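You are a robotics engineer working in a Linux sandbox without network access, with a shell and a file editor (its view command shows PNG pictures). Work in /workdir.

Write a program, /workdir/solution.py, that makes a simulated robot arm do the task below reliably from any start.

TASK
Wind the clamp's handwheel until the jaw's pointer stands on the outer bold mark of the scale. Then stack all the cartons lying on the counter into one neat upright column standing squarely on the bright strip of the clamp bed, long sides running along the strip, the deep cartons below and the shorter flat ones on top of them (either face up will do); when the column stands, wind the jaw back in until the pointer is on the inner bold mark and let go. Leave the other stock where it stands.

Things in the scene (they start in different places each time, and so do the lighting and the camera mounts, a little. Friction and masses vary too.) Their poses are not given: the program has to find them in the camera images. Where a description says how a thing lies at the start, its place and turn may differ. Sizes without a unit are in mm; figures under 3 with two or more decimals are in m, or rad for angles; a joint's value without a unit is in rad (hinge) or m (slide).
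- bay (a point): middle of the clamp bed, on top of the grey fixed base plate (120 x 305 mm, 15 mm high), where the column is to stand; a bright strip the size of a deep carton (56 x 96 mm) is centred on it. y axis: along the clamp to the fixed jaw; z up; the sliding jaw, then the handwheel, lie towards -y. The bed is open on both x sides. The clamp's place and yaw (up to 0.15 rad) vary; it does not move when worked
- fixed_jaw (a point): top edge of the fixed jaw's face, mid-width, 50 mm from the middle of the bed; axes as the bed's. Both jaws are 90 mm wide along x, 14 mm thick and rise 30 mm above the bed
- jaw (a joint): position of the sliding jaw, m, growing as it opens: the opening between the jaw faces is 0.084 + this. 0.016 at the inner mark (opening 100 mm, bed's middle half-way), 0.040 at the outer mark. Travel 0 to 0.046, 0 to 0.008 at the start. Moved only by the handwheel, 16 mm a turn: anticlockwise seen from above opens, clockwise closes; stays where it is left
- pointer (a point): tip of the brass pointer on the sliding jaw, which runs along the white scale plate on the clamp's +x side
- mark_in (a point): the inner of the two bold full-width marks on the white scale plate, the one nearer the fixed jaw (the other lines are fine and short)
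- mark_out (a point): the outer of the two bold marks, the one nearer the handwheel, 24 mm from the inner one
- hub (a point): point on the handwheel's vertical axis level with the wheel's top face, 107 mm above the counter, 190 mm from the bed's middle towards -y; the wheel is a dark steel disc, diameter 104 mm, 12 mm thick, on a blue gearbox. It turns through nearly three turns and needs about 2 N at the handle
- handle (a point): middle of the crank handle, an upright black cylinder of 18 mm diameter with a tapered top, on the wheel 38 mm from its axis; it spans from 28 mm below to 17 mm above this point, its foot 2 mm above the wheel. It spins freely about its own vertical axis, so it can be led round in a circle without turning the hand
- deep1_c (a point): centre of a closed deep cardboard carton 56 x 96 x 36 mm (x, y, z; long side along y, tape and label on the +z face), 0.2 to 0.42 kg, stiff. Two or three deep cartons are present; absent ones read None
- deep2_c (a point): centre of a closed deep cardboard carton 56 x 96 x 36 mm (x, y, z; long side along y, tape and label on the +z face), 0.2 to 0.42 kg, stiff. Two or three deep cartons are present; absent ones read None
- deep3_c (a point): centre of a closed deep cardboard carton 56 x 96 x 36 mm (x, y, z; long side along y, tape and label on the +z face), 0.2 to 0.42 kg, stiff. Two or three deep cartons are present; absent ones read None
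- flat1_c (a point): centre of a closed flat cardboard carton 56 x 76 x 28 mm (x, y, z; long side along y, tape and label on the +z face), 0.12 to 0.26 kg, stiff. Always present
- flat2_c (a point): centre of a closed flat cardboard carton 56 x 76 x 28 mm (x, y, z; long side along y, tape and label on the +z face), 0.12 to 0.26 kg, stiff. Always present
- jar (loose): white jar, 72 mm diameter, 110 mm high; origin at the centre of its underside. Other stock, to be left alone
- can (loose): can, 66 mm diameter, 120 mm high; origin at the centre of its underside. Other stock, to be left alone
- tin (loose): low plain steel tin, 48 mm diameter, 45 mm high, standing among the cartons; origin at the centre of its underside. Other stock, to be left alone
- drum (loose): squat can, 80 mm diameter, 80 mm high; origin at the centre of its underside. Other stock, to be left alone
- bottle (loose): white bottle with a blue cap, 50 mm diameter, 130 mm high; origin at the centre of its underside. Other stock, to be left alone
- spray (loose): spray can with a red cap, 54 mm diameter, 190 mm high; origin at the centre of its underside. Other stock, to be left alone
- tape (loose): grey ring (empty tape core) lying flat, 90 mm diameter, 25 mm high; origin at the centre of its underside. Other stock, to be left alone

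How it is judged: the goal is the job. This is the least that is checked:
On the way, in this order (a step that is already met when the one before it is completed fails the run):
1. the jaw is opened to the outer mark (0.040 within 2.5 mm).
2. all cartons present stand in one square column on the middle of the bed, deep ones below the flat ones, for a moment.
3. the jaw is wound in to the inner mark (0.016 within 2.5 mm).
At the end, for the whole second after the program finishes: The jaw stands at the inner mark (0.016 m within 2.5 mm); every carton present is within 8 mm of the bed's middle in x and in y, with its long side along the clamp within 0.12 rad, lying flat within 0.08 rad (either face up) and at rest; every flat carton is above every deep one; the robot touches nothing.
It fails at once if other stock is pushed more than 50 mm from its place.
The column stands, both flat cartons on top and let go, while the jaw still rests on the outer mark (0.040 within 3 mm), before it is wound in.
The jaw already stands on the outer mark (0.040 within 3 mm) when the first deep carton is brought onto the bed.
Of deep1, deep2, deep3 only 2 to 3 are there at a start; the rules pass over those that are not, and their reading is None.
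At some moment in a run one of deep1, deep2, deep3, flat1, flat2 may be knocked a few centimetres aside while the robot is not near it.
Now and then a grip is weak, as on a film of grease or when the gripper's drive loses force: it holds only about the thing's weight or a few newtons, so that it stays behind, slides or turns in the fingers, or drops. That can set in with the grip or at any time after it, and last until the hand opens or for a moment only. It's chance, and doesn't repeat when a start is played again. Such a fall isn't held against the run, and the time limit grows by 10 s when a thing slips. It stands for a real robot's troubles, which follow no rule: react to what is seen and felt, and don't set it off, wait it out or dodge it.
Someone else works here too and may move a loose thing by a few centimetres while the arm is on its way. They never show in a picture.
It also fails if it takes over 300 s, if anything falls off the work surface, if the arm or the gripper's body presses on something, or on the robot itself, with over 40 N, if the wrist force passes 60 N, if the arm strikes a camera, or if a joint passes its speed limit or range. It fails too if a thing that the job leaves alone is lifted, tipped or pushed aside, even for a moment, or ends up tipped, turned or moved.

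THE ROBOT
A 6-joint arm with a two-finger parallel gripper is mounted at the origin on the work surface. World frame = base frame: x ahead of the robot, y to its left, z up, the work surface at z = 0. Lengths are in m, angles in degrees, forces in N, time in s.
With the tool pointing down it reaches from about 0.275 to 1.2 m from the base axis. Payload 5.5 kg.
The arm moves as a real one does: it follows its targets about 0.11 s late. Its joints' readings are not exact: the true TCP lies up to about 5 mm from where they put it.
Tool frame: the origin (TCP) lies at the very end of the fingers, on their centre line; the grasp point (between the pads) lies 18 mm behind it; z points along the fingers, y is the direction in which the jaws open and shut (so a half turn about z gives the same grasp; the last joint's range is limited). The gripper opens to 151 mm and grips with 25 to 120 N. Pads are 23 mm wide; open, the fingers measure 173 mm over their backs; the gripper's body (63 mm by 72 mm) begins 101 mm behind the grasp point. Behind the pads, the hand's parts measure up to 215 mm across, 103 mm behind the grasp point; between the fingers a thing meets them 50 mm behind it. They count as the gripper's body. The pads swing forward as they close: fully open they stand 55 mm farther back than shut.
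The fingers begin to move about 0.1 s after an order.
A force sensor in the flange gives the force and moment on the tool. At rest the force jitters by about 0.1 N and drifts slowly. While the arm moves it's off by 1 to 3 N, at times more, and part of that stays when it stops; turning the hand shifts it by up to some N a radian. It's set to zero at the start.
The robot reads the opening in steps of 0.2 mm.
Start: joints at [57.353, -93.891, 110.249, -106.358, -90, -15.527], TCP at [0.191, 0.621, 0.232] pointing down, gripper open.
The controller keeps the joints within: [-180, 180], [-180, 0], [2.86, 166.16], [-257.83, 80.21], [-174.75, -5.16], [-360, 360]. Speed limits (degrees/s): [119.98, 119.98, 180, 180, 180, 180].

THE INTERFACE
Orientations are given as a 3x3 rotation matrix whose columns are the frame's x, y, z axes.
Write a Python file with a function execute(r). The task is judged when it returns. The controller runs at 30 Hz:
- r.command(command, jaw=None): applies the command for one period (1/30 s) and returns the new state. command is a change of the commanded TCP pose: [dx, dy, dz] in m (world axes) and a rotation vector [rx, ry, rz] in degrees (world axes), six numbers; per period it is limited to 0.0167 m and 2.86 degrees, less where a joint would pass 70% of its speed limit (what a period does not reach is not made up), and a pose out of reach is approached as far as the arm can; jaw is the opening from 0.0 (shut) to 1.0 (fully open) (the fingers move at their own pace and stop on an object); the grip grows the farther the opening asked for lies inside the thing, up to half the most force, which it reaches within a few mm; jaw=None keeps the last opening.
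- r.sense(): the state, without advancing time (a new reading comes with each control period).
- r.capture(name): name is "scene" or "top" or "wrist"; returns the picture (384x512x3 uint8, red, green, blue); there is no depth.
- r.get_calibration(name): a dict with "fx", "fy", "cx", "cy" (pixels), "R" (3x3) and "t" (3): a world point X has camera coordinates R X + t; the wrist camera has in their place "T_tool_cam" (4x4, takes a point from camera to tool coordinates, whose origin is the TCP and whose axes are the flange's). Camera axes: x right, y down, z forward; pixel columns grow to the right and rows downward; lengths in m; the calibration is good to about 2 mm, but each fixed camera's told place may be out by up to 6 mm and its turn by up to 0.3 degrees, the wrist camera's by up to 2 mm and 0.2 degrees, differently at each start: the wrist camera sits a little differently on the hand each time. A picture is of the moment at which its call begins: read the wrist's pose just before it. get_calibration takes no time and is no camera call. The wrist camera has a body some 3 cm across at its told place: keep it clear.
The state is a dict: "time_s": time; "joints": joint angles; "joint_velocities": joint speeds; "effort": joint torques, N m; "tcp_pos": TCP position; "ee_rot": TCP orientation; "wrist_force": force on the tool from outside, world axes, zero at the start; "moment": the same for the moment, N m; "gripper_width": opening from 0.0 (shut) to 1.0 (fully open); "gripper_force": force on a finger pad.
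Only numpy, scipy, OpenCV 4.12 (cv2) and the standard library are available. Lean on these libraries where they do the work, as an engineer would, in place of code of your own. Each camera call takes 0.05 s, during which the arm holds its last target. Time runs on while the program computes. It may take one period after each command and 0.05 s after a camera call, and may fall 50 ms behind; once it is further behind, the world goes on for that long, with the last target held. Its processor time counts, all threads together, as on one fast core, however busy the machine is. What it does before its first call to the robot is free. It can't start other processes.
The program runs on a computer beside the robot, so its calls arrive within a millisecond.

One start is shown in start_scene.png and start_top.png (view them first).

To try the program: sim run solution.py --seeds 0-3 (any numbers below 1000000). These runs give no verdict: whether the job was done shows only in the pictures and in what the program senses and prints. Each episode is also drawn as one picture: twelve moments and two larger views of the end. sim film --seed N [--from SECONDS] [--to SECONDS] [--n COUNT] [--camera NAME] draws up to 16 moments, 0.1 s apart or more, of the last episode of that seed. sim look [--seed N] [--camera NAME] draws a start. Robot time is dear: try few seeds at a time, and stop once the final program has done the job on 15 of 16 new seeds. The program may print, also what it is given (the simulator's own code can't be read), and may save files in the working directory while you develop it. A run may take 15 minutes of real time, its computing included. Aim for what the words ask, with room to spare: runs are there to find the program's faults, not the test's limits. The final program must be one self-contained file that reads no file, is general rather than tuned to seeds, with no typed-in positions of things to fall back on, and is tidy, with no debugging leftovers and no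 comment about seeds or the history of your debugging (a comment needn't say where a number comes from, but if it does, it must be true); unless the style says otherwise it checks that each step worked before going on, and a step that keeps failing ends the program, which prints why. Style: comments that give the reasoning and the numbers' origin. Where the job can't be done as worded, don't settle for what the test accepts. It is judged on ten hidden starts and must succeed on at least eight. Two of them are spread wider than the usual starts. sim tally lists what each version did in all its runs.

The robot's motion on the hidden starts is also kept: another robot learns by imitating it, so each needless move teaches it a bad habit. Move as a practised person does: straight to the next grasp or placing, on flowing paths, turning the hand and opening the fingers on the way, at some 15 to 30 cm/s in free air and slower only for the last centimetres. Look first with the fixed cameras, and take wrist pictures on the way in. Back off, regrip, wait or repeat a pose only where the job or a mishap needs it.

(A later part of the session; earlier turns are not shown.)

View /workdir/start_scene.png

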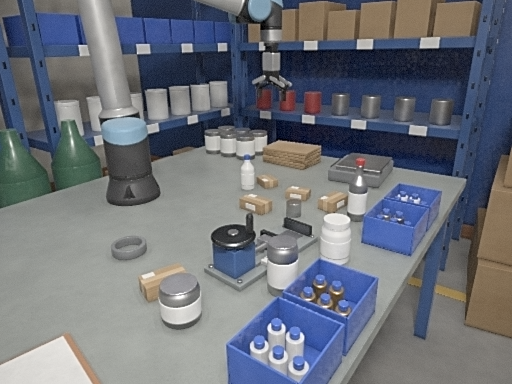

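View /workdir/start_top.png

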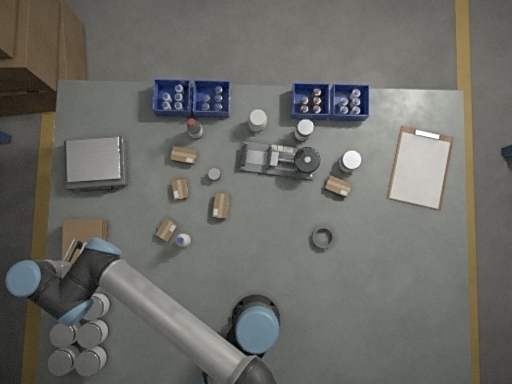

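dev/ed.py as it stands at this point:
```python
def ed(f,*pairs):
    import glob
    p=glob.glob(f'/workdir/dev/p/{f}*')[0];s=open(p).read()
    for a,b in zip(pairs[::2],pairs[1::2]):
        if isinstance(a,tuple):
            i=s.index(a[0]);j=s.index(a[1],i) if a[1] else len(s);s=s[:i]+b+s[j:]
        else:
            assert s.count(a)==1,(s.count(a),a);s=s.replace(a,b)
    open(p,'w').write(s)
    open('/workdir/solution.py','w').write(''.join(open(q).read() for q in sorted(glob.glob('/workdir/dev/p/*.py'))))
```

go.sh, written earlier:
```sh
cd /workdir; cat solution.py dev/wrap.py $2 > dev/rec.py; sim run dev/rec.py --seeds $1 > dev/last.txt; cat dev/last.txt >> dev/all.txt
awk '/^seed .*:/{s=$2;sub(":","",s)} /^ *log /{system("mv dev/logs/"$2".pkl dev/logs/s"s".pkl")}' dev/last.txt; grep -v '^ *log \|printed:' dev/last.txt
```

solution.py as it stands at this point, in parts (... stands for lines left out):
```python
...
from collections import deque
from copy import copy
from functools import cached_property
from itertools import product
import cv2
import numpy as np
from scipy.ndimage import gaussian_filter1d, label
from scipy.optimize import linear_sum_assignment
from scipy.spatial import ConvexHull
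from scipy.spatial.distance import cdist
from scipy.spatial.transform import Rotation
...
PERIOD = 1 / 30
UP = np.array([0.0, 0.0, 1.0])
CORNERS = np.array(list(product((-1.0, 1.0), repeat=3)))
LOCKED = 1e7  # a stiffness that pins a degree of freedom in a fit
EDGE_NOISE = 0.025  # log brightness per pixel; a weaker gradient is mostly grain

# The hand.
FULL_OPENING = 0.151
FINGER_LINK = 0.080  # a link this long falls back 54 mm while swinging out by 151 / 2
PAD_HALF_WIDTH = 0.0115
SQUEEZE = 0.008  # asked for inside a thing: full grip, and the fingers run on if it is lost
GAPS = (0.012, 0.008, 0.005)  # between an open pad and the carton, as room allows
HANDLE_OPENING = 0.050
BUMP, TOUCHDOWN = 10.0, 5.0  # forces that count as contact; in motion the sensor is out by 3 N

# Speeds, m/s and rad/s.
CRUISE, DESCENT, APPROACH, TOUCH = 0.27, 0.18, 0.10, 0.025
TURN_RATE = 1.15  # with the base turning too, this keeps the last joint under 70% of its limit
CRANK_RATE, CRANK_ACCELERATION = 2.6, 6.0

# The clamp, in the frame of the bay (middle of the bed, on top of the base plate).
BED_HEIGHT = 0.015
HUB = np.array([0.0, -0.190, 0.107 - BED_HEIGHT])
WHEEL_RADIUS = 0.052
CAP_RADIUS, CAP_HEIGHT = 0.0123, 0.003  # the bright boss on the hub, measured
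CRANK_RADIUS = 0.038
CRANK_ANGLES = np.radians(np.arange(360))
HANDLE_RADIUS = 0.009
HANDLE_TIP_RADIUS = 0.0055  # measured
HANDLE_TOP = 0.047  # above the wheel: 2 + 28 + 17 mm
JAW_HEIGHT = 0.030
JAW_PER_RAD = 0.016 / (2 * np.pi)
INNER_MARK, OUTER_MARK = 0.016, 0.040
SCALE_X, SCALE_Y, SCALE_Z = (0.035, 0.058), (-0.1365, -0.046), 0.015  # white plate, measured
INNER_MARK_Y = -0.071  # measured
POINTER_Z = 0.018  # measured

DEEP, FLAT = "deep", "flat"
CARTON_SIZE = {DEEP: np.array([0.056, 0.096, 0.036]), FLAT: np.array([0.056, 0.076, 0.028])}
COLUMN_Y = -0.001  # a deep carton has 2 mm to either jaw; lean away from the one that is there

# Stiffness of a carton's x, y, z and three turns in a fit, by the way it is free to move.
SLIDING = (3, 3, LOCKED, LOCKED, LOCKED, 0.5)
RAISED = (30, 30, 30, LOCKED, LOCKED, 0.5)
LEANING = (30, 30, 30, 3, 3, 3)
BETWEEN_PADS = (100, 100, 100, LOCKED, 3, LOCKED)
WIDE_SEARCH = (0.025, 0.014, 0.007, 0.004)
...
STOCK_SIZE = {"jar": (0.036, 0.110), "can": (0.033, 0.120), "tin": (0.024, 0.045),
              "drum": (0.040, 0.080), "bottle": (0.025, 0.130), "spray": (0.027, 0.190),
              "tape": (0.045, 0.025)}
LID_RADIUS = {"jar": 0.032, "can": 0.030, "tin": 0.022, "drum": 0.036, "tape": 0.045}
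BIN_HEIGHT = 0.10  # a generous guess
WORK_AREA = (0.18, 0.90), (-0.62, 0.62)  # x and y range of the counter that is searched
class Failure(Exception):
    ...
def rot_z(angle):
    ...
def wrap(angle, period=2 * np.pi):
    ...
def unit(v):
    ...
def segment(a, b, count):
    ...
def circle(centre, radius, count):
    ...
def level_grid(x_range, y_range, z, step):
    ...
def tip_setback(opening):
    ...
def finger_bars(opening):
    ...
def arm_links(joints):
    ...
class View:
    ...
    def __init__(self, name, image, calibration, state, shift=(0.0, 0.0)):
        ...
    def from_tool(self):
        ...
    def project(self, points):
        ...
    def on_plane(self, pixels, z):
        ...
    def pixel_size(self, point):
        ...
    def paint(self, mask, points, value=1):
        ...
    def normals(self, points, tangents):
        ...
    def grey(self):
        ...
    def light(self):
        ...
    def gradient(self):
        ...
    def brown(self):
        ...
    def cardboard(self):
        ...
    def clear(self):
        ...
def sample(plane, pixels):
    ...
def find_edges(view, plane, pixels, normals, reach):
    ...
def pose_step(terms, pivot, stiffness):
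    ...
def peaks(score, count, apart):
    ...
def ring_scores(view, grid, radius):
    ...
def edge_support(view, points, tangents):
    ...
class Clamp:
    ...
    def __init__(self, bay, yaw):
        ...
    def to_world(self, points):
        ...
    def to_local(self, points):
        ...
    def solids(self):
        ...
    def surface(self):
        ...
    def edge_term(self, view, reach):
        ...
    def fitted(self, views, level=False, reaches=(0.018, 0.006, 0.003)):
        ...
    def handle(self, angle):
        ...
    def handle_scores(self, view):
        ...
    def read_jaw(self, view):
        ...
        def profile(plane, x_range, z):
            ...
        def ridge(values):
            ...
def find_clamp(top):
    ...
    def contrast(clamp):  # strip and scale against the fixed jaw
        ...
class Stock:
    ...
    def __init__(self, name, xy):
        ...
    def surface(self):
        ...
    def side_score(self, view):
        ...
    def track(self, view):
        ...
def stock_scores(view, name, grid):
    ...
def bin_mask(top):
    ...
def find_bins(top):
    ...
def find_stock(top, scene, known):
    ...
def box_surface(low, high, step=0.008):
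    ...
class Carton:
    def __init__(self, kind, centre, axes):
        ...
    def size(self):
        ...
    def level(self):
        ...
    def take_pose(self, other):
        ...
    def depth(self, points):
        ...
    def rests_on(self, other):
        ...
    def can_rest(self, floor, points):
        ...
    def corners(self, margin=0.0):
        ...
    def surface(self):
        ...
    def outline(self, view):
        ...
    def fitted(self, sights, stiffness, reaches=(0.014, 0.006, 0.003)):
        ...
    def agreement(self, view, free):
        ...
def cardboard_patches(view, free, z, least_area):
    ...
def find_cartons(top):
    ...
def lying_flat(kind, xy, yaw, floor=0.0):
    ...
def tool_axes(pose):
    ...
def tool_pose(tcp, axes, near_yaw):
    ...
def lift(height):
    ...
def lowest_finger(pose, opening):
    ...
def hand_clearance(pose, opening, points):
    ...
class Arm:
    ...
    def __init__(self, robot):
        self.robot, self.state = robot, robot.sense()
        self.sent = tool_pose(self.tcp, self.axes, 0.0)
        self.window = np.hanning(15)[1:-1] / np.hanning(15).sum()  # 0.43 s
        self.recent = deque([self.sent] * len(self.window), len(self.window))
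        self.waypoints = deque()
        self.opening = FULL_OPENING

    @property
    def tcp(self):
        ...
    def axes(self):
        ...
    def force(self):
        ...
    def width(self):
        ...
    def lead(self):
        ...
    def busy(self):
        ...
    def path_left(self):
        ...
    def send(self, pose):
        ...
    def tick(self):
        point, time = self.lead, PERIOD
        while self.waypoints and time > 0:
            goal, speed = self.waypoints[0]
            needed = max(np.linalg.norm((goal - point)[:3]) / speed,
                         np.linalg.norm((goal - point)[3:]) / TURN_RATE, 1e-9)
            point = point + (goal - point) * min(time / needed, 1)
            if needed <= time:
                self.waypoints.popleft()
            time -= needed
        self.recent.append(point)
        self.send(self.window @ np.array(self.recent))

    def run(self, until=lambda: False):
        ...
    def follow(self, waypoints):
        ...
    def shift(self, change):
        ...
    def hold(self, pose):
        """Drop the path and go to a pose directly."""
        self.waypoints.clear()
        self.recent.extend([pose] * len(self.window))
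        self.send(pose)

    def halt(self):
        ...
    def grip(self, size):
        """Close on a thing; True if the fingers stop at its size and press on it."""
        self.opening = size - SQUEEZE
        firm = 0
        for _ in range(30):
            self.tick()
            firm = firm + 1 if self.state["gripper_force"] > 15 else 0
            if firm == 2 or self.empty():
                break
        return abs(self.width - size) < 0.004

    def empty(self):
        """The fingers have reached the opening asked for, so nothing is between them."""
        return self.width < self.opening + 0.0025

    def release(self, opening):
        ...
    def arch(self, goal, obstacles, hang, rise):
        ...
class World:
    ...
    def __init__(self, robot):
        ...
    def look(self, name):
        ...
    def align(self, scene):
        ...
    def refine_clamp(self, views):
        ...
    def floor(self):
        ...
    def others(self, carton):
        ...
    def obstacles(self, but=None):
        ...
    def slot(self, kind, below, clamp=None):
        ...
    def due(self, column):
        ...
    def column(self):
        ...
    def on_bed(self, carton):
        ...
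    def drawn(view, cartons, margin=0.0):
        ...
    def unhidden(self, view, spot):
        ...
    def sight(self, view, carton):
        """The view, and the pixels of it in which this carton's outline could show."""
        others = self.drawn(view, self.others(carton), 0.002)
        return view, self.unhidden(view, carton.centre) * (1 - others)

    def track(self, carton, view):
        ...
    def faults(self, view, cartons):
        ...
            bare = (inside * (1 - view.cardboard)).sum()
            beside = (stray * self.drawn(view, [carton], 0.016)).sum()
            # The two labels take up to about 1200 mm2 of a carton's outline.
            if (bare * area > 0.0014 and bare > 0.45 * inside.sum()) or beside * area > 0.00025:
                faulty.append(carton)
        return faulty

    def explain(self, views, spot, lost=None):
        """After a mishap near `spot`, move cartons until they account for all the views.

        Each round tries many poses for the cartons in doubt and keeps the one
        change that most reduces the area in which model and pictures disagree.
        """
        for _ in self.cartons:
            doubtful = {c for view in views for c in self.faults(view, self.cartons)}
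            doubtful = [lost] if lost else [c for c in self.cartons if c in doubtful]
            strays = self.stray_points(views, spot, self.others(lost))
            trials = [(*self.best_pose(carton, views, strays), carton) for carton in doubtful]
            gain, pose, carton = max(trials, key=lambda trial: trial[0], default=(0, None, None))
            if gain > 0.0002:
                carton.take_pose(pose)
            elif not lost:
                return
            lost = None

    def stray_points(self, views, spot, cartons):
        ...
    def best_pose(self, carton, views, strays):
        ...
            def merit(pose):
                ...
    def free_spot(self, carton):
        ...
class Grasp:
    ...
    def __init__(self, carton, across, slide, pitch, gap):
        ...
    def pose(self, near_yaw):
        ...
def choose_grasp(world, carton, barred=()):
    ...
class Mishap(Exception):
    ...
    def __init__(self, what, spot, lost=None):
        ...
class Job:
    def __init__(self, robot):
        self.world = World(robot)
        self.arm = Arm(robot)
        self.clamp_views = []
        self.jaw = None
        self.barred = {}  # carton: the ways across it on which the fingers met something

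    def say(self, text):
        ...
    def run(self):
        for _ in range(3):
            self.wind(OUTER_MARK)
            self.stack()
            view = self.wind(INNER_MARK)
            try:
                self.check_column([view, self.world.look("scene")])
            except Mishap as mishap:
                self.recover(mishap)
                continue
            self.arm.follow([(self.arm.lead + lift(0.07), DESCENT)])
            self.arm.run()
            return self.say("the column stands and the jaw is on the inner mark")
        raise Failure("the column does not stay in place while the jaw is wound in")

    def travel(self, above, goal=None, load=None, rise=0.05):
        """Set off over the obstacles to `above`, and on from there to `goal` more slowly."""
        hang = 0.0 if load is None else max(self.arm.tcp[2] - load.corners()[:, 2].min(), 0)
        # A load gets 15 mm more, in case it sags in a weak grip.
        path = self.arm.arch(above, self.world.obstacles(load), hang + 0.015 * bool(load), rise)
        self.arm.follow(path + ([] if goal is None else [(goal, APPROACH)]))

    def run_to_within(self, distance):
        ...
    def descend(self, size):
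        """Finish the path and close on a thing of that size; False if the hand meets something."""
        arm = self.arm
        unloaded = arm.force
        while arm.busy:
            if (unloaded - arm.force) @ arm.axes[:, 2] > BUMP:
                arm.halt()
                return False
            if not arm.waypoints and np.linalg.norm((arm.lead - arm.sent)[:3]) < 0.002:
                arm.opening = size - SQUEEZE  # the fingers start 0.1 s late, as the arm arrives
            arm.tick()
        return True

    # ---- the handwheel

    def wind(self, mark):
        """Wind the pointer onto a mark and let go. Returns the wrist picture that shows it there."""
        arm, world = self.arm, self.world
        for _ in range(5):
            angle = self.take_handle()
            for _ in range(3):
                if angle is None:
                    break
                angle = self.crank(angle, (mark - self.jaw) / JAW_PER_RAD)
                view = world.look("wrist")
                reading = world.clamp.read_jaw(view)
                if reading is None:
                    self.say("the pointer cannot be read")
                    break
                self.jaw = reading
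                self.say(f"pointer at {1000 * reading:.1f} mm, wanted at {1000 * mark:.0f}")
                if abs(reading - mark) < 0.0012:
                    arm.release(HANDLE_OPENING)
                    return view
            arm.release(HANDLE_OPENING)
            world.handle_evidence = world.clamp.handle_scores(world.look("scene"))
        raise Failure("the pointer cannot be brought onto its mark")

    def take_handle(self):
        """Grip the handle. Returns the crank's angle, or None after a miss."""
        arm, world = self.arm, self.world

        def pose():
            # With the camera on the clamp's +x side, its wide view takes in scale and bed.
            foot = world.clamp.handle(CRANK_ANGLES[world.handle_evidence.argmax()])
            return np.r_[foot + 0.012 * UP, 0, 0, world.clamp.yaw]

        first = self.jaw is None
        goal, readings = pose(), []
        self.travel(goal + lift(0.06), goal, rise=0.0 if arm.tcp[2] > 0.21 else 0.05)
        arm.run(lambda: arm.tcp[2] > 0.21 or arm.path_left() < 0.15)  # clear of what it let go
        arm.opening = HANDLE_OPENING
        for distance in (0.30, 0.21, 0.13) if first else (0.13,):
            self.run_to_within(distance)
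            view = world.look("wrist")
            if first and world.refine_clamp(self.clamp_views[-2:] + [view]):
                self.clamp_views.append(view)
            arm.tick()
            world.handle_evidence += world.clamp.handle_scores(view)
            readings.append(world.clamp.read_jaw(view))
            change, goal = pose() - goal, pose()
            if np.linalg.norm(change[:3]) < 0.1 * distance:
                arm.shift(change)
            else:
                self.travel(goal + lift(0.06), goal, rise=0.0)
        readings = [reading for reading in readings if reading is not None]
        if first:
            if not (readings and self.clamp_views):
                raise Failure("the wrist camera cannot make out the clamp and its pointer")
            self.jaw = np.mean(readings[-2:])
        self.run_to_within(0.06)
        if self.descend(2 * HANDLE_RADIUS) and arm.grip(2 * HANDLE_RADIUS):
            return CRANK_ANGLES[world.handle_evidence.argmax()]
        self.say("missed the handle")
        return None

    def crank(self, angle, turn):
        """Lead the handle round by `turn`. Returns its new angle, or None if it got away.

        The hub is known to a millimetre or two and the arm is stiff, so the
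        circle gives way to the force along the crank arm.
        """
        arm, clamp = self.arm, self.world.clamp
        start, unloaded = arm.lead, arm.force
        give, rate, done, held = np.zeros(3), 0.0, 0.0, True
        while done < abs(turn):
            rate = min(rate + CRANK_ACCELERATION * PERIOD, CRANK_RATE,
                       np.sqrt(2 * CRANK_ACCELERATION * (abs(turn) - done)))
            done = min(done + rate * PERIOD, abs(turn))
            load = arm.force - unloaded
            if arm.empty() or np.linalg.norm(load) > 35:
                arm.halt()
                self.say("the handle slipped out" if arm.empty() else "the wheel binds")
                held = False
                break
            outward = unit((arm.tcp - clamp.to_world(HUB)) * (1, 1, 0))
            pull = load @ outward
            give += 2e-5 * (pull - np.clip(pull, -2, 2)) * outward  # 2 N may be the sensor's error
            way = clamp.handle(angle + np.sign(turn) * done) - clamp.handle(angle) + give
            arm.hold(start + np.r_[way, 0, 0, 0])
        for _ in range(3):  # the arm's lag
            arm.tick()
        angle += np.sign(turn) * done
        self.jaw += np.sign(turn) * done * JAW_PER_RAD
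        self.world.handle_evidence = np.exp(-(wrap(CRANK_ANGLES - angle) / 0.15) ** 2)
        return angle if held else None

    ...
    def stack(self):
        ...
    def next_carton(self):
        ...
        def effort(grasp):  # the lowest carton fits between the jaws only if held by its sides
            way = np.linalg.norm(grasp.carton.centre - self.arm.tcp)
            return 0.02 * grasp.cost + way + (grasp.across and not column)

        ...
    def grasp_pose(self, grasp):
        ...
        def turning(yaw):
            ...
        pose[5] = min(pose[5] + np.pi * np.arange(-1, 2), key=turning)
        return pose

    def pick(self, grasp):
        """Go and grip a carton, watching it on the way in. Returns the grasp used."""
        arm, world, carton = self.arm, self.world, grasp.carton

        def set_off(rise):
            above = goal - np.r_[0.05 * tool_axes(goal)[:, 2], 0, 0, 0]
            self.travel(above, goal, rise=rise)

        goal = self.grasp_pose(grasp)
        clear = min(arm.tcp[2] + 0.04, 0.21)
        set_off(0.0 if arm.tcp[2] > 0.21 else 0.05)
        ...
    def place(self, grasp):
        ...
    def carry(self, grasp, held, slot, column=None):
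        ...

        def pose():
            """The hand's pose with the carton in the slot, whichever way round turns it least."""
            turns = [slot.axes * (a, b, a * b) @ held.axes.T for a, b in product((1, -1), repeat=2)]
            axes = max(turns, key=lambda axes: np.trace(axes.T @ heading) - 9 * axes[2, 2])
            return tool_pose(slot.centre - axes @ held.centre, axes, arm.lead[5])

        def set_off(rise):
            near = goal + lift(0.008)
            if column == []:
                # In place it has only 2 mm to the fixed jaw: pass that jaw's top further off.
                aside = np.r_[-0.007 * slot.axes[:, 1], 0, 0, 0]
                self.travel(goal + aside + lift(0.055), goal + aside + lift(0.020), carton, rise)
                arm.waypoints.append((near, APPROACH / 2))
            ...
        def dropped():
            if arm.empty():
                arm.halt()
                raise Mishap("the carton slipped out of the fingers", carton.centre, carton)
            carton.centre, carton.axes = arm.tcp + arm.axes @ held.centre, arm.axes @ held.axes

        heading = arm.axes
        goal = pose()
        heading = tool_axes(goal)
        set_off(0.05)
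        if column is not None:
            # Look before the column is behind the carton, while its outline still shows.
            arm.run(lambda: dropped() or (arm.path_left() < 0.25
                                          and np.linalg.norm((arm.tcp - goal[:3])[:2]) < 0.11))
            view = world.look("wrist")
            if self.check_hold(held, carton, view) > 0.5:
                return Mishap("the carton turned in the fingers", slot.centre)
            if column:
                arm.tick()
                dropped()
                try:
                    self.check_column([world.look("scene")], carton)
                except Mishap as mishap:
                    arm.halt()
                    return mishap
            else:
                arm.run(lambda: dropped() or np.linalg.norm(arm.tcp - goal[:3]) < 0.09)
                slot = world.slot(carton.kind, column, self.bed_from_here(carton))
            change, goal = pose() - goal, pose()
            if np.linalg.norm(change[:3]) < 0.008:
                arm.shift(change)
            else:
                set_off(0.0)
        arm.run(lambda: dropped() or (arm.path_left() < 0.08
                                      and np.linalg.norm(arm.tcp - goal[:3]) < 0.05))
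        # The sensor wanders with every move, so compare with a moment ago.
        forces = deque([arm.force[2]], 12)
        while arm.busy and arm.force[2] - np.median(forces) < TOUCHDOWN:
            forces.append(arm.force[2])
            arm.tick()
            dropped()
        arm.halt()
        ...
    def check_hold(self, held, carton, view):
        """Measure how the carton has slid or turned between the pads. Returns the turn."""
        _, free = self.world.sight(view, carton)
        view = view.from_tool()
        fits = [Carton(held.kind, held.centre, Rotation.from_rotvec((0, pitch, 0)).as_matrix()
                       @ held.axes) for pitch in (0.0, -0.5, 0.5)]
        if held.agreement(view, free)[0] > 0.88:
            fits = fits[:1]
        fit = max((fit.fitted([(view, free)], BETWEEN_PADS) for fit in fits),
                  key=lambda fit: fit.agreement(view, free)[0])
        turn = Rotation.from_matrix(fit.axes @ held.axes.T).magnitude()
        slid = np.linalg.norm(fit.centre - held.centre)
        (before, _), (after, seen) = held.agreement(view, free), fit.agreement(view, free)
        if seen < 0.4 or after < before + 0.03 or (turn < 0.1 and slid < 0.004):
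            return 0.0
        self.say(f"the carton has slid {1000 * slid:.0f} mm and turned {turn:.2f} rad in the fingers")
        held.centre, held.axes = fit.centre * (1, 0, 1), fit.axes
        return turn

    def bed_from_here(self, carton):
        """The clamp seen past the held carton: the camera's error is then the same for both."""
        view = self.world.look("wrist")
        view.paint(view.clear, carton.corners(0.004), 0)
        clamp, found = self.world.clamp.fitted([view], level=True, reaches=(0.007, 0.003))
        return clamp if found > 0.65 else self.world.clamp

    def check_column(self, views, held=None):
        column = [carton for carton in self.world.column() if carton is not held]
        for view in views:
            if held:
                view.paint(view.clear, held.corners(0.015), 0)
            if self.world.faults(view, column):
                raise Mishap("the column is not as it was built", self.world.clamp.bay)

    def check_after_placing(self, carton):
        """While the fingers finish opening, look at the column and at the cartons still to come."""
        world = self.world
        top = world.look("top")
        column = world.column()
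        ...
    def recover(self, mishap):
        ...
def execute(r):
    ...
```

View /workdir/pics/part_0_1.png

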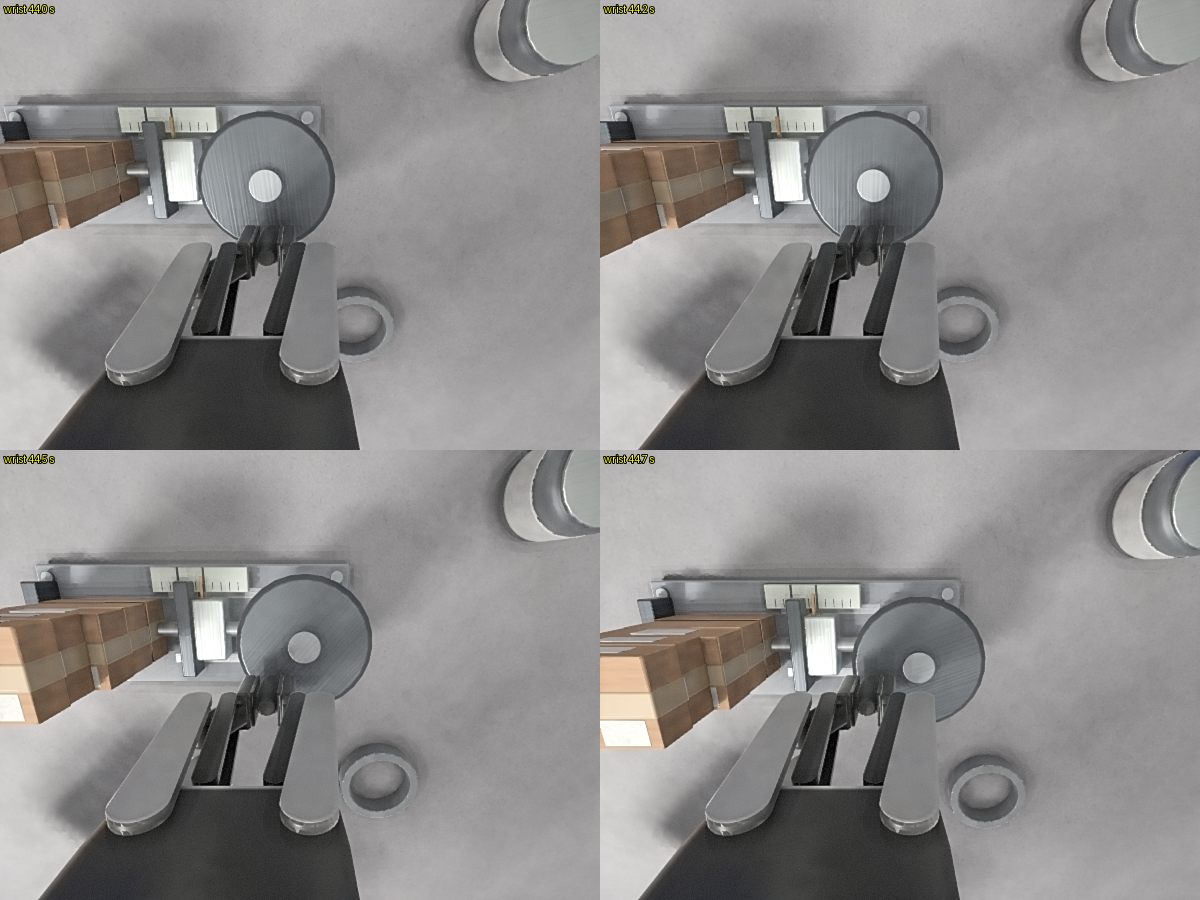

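```bash
cd /workdir; cat > dev/replay.py <<'E'
import sys,pickle;sys.path[:0]=['.','dev']
import solution as S
from solution import *
np.set_printoptions(precision=4,suppress=True,linewidth=160)
class End(Exception):pass
class Fake:
    def __init__(s,sd,until=1e9):s.cal,s.ev=pickle.load(open(f'dev/logs/s{sd}.pkl','rb'));s.i=0;s.until=until;s.t=0
    def get_calibration(s,n):return s.cal[n]
    def nx(s,k):
        if s.i>=len(s.ev) or s.ev[s.i][0]!=k: raise End(f'diverged at {s.t}')
        s.i+=1;x=s.ev[s.i-1][1]
        if k!='c':s.t=x['time_s']
        if s.t>s.until:raise End('until')
        return x
    def sense(s):return s.nx('s')
    def capture(s,n):return s.nx('c')
    def command(s,c,j=None):return s.nx('m')
def replay(sd,until=1e9):
    f=Fake(sd,until);j=Job(f)
    try:j.run()
    except (End,Failure) as e:print(e)
    return j,f
def views(j,f):return [(e[3]['time_s'],View(e[2],e[1],f.cal[e[2]],e[3],j.world.shift[e[2]])) for e in f.ev if e[0]=='c']
E
python3 - <<'E'
import sys;sys.path.insert(0,'dev')
from replay import *
j,f=replay(1,10.5);o=[]
for t,v in views(j,f):
    if v.name=='wrist' and (9<t<11 or 15<t<17):
        c,h=j.world.clamp.fitted([v],level=True,reaches=(.007,.003));print(t,c.bay-j.world.clamp.bay,h)
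        g=level_grid((-.07,.07),(-.16,.08),.015,.00025)[::-1,::-1]
        a=cv2.remap(v.image,v.project(c.to_world(g)).astype('f4'),None,2)[...,::-1].copy();a[::40,::4]=(0,255,0);a[::4,::40]=(0,255,0);o.append(a)
cv2.imwrite('dev/m.png',np.vstack(o))
E
```

View /workdir/dev/m.png

```text
  10.1 s  pointer at 40.2 mm, wanted at 40
until
10.0583 [-0.0011  0.0006 -0.    ] 0.8416666666666667
15.3917 [-0.0026 -0.0042  0.    ] 0.49654503576191056
16.7917 [ 0.0017 -0.0009  0.    ] 0.6315508734497933
```

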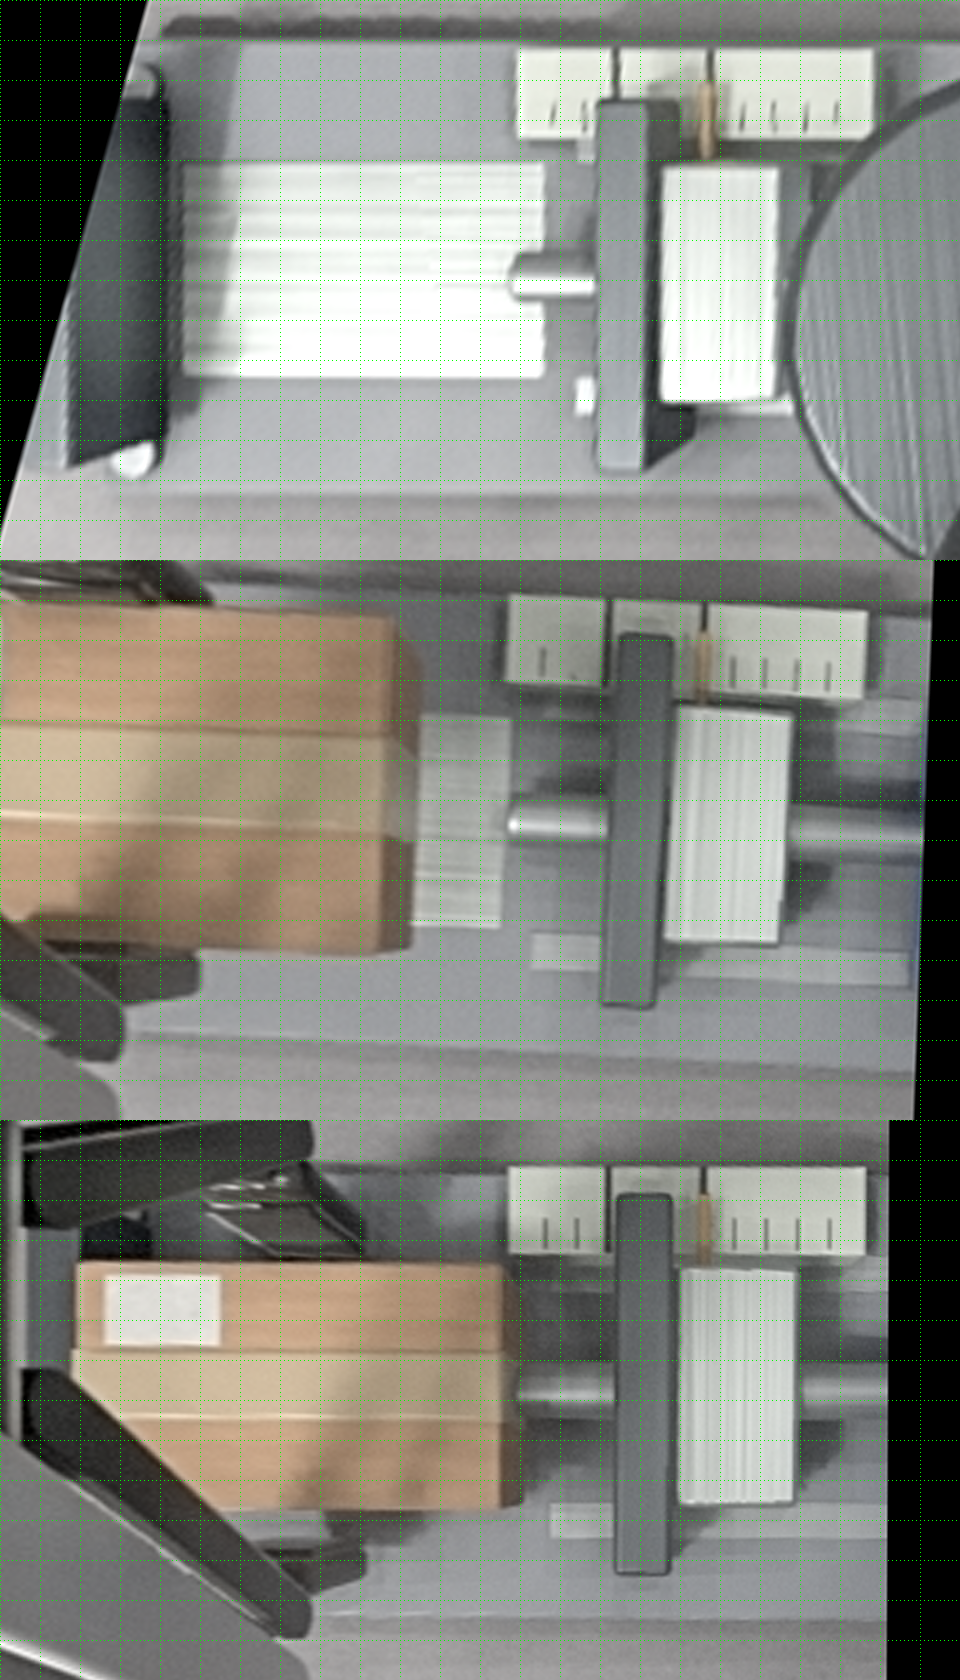

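```bash
cd /workdir/dev; python3 - <<'E'
from ed import ed
ed('10',"(-0.1365, -0.046), 0.015","(-0.137, -0.047), 0.012","POINTER_Z = 0.018","POINTER_Z = 0.014",
"SQUEEZE = 0.008","SQUEEZE = 0.010",
"CRUISE, DESCENT, APPROACH, TOUCH = 0.27, 0.18, 0.10, 0.025\n","""CRUISE, DESCENT, APPROACH, LOWERING = 0.26, 0.18, 0.10, 0.035
TOUCH = 0.011  # contact is some 50 N/mm stiff and the arm stops late: this keeps it near 20 N
""")
ed('50',"        self.opening = FULL_OPENING\n","        self.opening = FULL_OPENING\n        self.stride = self.ahead = np.zeros(6)\n",
"        self.send(self.window @ np.array(self.recent))\n",'''        pose = self.window @ np.array(self.recent)
        self.stride, self.ahead = pose - before, 0.85 * self.ahead
        self.send(pose + self.ahead)

    def bridge(self):
        """A tick with a longer stride. One before and one after a camera call, during
        which the target stands still, carry the arm smoothly through it."""
        load = np.max(abs(np.array(self.state["joint_velocities"])) / JOINT_SPEED_LIMITS)
        self.ahead = self.ahead + self.stride * np.clip(0.58 / max(load, 0.1) - 1, 0, 0.8)
        self.tick()
''',"        point, time = self.lead, PERIOD\n","        point, time = self.lead, PERIOD\n        before = self.window @ np.array(self.recent)\n",
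"/ 0.014,","/ 0.016,",
"        self.recent.extend(","        self.stride = self.ahead = np.zeros(6)\n        self.recent.extend(",
("        self.opening = size - SQUEEZE\n","    def empty"),'''        # The pads swing forward as they bite and so press the thing down: bite gently.
        self.opening = size
        for _ in range(40):
            if self.width < size + 0.012:
                self.opening -= 0.001
            self.tick()
            if self.state["gripper_force"] > 25 or self.width < size - 0.006:
                break
        self.opening = size - SQUEEZE
        return self.state["gripper_force"] > 25 and self.width < size + 0.004

''',"self.opening + 0.0025","self.opening + 0.003")
ed('10',"TURN_RATE =","JOINT_SPEED_LIMITS = np.array([120, 120, 180, 180, 180, 180])  # degrees/s; 70% may be used\nTURN_RATE =")
ed('60',"    def explain(",'''    def measure(self, cartons, views):
        """Refine the poses of stacked cartons from the steps in the column's outline."""
        for carton in cartons:
            sights = [self.sight(view, carton) for view in views]
            carton.take_pose(carton.fitted(sights, STACKED, (0.008, 0.004)))

    def explain(''',"self.drawn(view, self.others(carton), 0.002)","self.drawn(view, self.others(carton), 0.001)")
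ed('10',"RAISED =","STACKED = (600, 600, LOCKED, LOCKED, LOCKED, 30)  # little of it shows, so hold back\nRAISED =")
ed('70',("            view = self.wind(INNER_MARK)","            return self.say("),'''            self.wind(INNER_MARK)
            self.arm.follow([(self.arm.lead + lift(0.09), DESCENT)])
            self.arm.run()
            try:
                self.check_column([self.world.look(name) for name in ("wrist", "scene")])
            except Mishap as mishap:
                self.recover(mishap)
                if len(self.world.column()) < len(self.world.cartons):
                    continue
''',
"    def travel(",'''    def glance(self, camera):
        """A picture taken in passing."""
        self.arm.bridge()
        view = self.world.look(camera)
        self.arm.bridge()
        return view

    def travel(''',
"arm.opening = size - SQUEEZE  #","arm.opening = size  #",
" Returns the wrist picture that shows it there.","",
"                    arm.release(HANDLE_OPENING)\n                    return view\n","                    return arm.release(HANDLE_OPENING)\n",
"0, 0, world.clamp.yaw]","0, 0, world.clamp.yaw + 0.2]",
'''            view = world.look("wrist")
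            if first''','''            view = self.glance("wrist")
            if first''',
'''            view = world.look("wrist")
            found''','''            view = self.glance("wrist")
            found''',
"give, rate, done, held = np.zeros(3), 0.0, 0.0, True","give, wider, rate, done, held = np.zeros(3), 0.0, 0.0, 0.0, True",
("            outward = unit((arm.tcp","            arm.hold(start"),'''            pull = load @ unit((arm.tcp - hub) * (1, 1, 0))
            pull -= np.clip(pull, -2, 2)  # that much may be the sensor's error
            handle = clamp.handle(angle + np.sign(turn) * done)
            outward = unit(handle - hub)
            # Gains in m per N and period, low enough to be stable despite the arm's lag.
            give += 6e-6 * pull * outward + 3e-6 * (load[2] - np.clip(load[2], -2, 2)) * UP
            wider += 3e-6 * pull
            way = handle + wider * outward + give - clamp.handle(angle)
''',"start, unloaded = arm.lead, arm.force","start, unloaded, hub = arm.lead, self.unloaded, clamp.to_world(HUB)",
'''        if self.descend(2 * HANDLE_RADIUS) and arm.grip(2 * HANDLE_RADIUS):
            return CRANK_ANGLES[world.handle_evidence.argmax()]
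''','''        if self.descend(2 * HANDLE_RADIUS):
            self.unloaded = arm.force
            if arm.grip(2 * HANDLE_RADIUS):
                return CRANK_ANGLES[world.handle_evidence.argmax()]
''',"        self.jaw = None\n","        self.jaw = None\n        self.unloaded = None  # what the force sensor read just before the handle was gripped\n",
("        def set_off(rise):\n            near","        # The sensor wanders"),'''        def set_off(rise, doubt=0.004):
            """`doubt` is how much sooner than reckoned it may touch down."""
            # The lowest has only 2 mm to the fixed jaw: it passes that jaw's top further off.
            aside = np.r_[-0.006 * slot.axes[:, 1] * (column == []), 0, 0, 0]
            self.travel(goal + aside + lift(0.05), goal + aside + lift(doubt + 0.012), carton, rise)
            arm.waypoints += [(goal + aside * (doubt > 0.01) + lift(doubt), LOWERING),
                              (goal + lift(0.004), TOUCH), (goal - lift(0.012), TOUCH)]

        def dropped():
            if arm.empty():
                arm.halt()
                raise Mishap("the carton slipped out of the fingers", carton.centre, carton)
            carton.centre, carton.axes = arm.tcp + arm.axes @ held.centre, arm.axes @ held.axes
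            grip.append(arm.state["gripper_force"])

        def slipped():
            """The pads' force is steady to a fraction of a newton unless the carton moves in them."""
            return np.ptp(grip) > 1.5

        def column_looms():
            """Whether the column is about to come behind the carton, hiding its outline."""
            if np.linalg.norm((arm.sent - goal)[:2]) < 0.06:
                return True
            if not column or arm.tcp[2] < goal[2]:
                return False
            soon = dict(arm.state, tcp_pos=arm.lead[:3], ee_rot=tool_axes(arm.lead))
            view = View("wrist", None, world.calibration["wrist"], soon)
            a, b = (cv2.convexHull(view.project(points).astype(np.float32)) for points in (
                view.tcp + held.corners() @ view.tool.T, np.vstack([c.corners() for c in column])))
            return cv2.intersectConvexConvex(a, b)[0] > 0

        heading, lifted, grip = arm.axes, arm.tcp[2] + 0.012, []
        goal = pose()
        heading = tool_axes(goal)
        set_off(0.05)
        arm.run(lambda: dropped() or arm.tcp[2] > lifted)
        del grip[:-1]
        arm.run(lambda: dropped() or (arm.tcp[2] > lifted + 0.02 and column_looms()))
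        for _ in range(4):
            felt = slipped()
            del grip[:-1]
            view = self.glance("wrist")
            dropped()
            slid, turned = self.check_hold(held, carton, view)
            if turned > 0.5 and column is not None:
                return Mishap("the carton turned in the fingers", slot.centre)
            if felt or slid:
                self.say(f"the grip gave: slid {1000 * slid:.0f} mm, turned {turned:.2f} rad")
                goal = pose()
                set_off(0.0, 0.008 if slid else 0.014)
            arm.run(lambda: dropped() or (arm.path_left() < 0.12
                                          and np.linalg.norm((arm.tcp - goal[:3])[:2]) < 0.04))
            if column:
                try:
                    self.check_column([self.glance("scene")], carton)
                except Mishap as mishap:
                    arm.halt()
                    return mishap
            arm.run(lambda: dropped() or slipped() or (
                arm.path_left() < 0.08 and np.linalg.norm(arm.tcp - goal[:3]) < 0.045))
            if not slipped():
                break
            arm.halt()
        else:
            set_off(0.0, 0.025)
''',
'''            arm.tick()
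            dropped()
        arm.halt()
        if arm.tcp[2] - goal[2] > 0.024''','''            arm.tick()
            dropped()
            if slipped() and len(arm.waypoints) > 1:  # it may now hang lower than thought
                arm.halt()
                arm.follow([(goal - lift(0.012), TOUCH)])
        arm.halt()
        if arm.tcp[2] - goal[2] > 0.024''',
"Returns the turn.","Returns both.",
("            return 0.0\n        self.say(f\"the carton has slid","    def check_column"),'''            return 0.0, 0.0
        held.centre, held.axes = fit.centre * (1, 0, 1), fit.axes
        return slid, turn

''',
'''                raise Mishap("the column is not as it was built", self.world.clamp.bay)
''','''                raise Mishap("the column is not as it was built", self.world.clamp.bay)
        built = [copy(carton) for carton in column]
        self.world.measure(column, views)
        print('   ', [v.name for v in views], [tuple(np.round(np.r_[1000 * self.world.clamp.to_local(c.centre)[:2], 100 * wrap(np.arctan2(c.axes[1, 0], c.axes[0, 0]) - self.world.clamp.yaw, np.pi)], 1).tolist()) for c in column])
        for carton, pose in zip(column, built):
            carton.take_pose(pose)
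''',"        column = [carton for carton in self.world.column() if carton is not held]\n","        column = [carton for carton in self.world.column() if carton is not held]\n        if not column:\n            return\n")
E
sh go.sh 2-4
```

```text
seed 2: ran (88.3 s, 3.33 s of it while the program computed)
  peaks (forces smoothed over 0.04 s; joint_speed as a share of its limit): {'wrist_N': 41.4, 'joint_speed': 0.44}; upsets: ['deep1 was moved 19 mm at 23.5 s', 'flat2 knocked at 59.3 s']
       5.8 s  the wheel binds
       5.9 s  pointer at 5.0 mm, wanted at 40
       8.6 s  the wheel binds
       8.7 s  pointer at 6.8 mm, wanted at 40
      10.9 s  missed the handle
      12.9 s  missed the handle
      20.5 s  pointer at 40.0 mm, wanted at 40
      23.9 s  the carton or its neighbours have moved; aiming anew
      25.6 s  the carton slipped out of the fingers; looking again
      34.5 s  deep carton set on the column
        ['wrist'] [(0.6, 0.1, 0.8)]
        ['scene', 'top'] [(-0.3, -2.2, 0.5)]
        ['scene'] [(-1.9, -1.2, -2.4)]
      43.2 s  deep carton set on the column
        ['wrist'] [(0.2, -0.9, 3.2), (0.7, -0.2, -1.1)]
      46.0 s  the carton or its neighbours have moved; aiming anew
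        ['scene', 'top'] [(-1.1, -0.1, 0.5), (0.4, -8.6, 1.2)]
        ['scene'] [(-3.2, 1.4, -1.7), (0.9, -5.8, 4.4)]
      51.2 s  deep carton set on the column
        ['wrist'] [(0.9, -1.1, 2.1), (0.0, -1.0, 0.0), (0.2, 0.2, 0.6)]
        ['scene', 'top'] [(-2.8, 1.7, -1.5), (-0.9, -2.0, 2.3), (0.2, -8.7, 2.8)]
        ['scene'] [(-3.2, 1.2, -1.0), (-1.5, -2.0, 3.1), (1.5, -6.0, 2.5)]
      57.9 s  flat carton set on the column
        ['wrist'] [(0.8, -1.4, 1.8), (0.0, -1.0, 0.0), (-0.2, -0.1, 0.6), (0.6, -0.2, -1.1)]
      60.2 s  the carton or its neighbours have moved; aiming anew
      61.7 s  the column is not as it was built; looking again
        ['scene', 'top'] [(-3.2, 0.9, -1.7), (-3.2, -4.0, 3.6), (-0.7, -9.4, 0.7)]
        ['scene'] [(-3.1, 1.4, -1.6), (-1.4, -1.9, 3.2), (1.9, -6.2, 2.9)]
      71.0 s  flat carton set on the column
        ['wrist'] [(1.1, -1.5, 3.3), (0.0, -1.0, 0.0), (-0.2, -0.1, 0.5), (0.6, -0.3, -0.9)]
      73.3 s  the carton or its neighbours have moved; aiming anew
        ['scene', 'top'] [(-2.8, 1.2, -1.9), (-1.3, -5.1, 4.3), (0.1, -6.3, 6.2), (1.7, -5.5, 1.0)]
        ['scene'] [(-3.3, 1.4, -1.3), (-1.4, -2.0, 3.1), (-1.3, -2.2, 2.0), (3.2, -6.3, 2.7)]
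      78.1 s  flat carton set on the column
        ['wrist'] [(0.5, -1.5, 2.0), (0.0, -1.0, 0.0), (-0.1, -0.1, 0.7), (-0.1, -0.9, -0.0), (0.9, 0.4, -1.5)]
      85.4 s  pointer at 16.0 mm, wanted at 16
        ['wrist', 'scene'] [(-1.6, 1.5, -4.5), (0.0, 0.3, 6.5), (-0.4, 1.3, 8.2), (1.9, 1.0, 1.1), (-0.3, 3.0, -0.5)]
      86.5 s  the column stands and the jaw is on the inner mark
seed 3: ran (68.1 s, 2.1 s of it while the program computed)
  peaks (forces smoothed over 0.04 s; joint_speed as a share of its limit): {'wrist_N': 23.51, 'joint_speed': 0.45}; upsets: ['deep2 was moved 25 mm at 4.8 s', 'flat2 knocked at 38.4 s']
      11.3 s  pointer at 39.8 mm, wanted at 40
      12.9 s  the carton or its neighbours have moved; aiming anew
      14.8 s  the carton slipped out of the fingers; looking again
      22.6 s  deep carton set on the column
        ['wrist'] [(0.2, -1.3, 0.5)]
      24.9 s  the carton or its neighbours have moved; aiming anew
        ['scene', 'top'] [(-1.9, -1.3, 5.8)]
        ['scene'] [(0.9, 0.1, 2.9)]
      28.7 s  the grip gave: slid 0 mm, turned 0.00 rad
        ['scene'] [(-4.8, 1.9, 3.7)]
      28.9 s  the grip gave: slid 0 mm, turned 0.00 rad
        ['scene'] [(-5.2, 1.3, 4.7)]
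      30.5 s  deep carton set on the column
        ['wrist'] [(0.4, -1.7, 3.7), (0.2, -1.9, -0.4)]
        ['scene', 'top'] [(-6.1, 1.0, 3.1), (0.0, -7.2, 2.6)]
        ['scene'] [(-6.8, 1.0, 1.1), (1.6, -5.0, 5.9)]
      37.0 s  flat carton set on the column
        ['wrist'] [(0.7, -1.4, 3.2), (0.8, -1.2, 0.3), (0.3, -1.6, -0.9)]
      39.7 s  the carton or its neighbours have moved; aiming anew
      41.2 s  the column is not as it was built; looking again
        ['scene', 'top'] [(-6.4, 0.4, 2.8), (-0.2, -4.6, 0.1)]
        ['scene'] [(-6.9, 1.0, 1.1), (2.0, -5.5, 5.8)]
      50.4 s  flat carton set on the column
        ['wrist'] [(0.6, -1.7, 3.7), (0.9, -1.2, 0.5), (0.2, -1.6, -1.0)]
      53.1 s  the carton or its neighbours have moved; aiming anew
        ['scene', 'top'] [(-6.8, 0.8, 0.9), (0.4, -3.9, 7.0), (0.0, -2.5, 3.5)]
        ['scene'] [(-6.7, 1.2, 0.7), (-0.9, -1.4, 4.0), (2.4, -4.1, 3.6)]
      58.3 s  flat carton set on the column
        ['wrist'] [(0.4, -1.7, 3.1), (0.5, -1.9, 0.0), (-0.0, -1.0, -0.0), (0.2, -1.1, -0.5)]
      65.5 s  pointer at 16.0 mm, wanted at 16
        ['wrist', 'scene'] [(-2.4, 7.1, -1.6), (-0.3, -0.9, 4.1), (1.2, 0.3, 0.8), (0.4, -1.1, 2.1)]
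      66.6 s  the column stands and the jaw is on the inner mark
seed 4: ran (48.55 s, 0.37 s of it while the program computed)
  peaks (forces smoothed over 0.04 s; joint_speed as a share of its limit): {'wrist_N': 22.51, 'joint_speed': 0.48}
      10.8 s  pointer at 39.8 mm, wanted at 40
      17.0 s  deep carton set on the column
        ['wrist'] [(1.0, -0.9, 0.1)]
        ['scene', 'top'] [(3.5, -0.8, 0.8)]
        ['scene'] [(2.4, 1.2, 1.0)]
      23.2 s  deep carton set on the column
        ['wrist'] [(1.5, -1.0, 2.0), (0.8, -3.7, -0.1)]
        ['scene', 'top'] [(-0.6, 6.2, 0.0), (4.2, -1.2, 2.8)]
        ['scene'] [(-0.1, 1.1, -1.4), (0.9, 0.3, 3.6)]
      30.4 s  flat carton set on the column
        ['wrist'] [(1.5, -1.0, 2.1), (0.6, -0.9, 1.1), (0.3, -2.1, 0.7)]
        ['scene', 'top'] [(-0.5, 2.9, -1.0), (1.5, -1.6, 3.4), (3.2, -1.6, 1.3)]
      35.6 s  the grip gave: slid 10 mm, turned 0.01 rad
        ['scene'] [(-0.7, 0.8, -0.6), (0.6, -0.1, 3.8), (1.2, 0.9, 1.4)]
      38.6 s  flat carton set on the column
        ['wrist'] [(1.0, -1.4, 0.5), (0.7, -1.3, 0.9), (0.6, -1.6, 0.3), (0.2, -3.9, 0.8)]
      45.9 s  pointer at 16.2 mm, wanted at 16
        ['wrist', 'scene'] [(-0.9, 4.7, -0.2), (-0.2, 0.2, 3.5), (1.1, 0.3, 0.6), (1.2, -3.6, 2.5)]
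      47.0 s  the column stands and the jaw is on the inner mark
seed 2 drawn, picture: /workdir/pics/film_13_2.png
seed 3 drawn, picture: /workdir/pics/film_13_3.png
seed 4 drawn, picture: /workdir/pics/film_13_4.png
3 run
```

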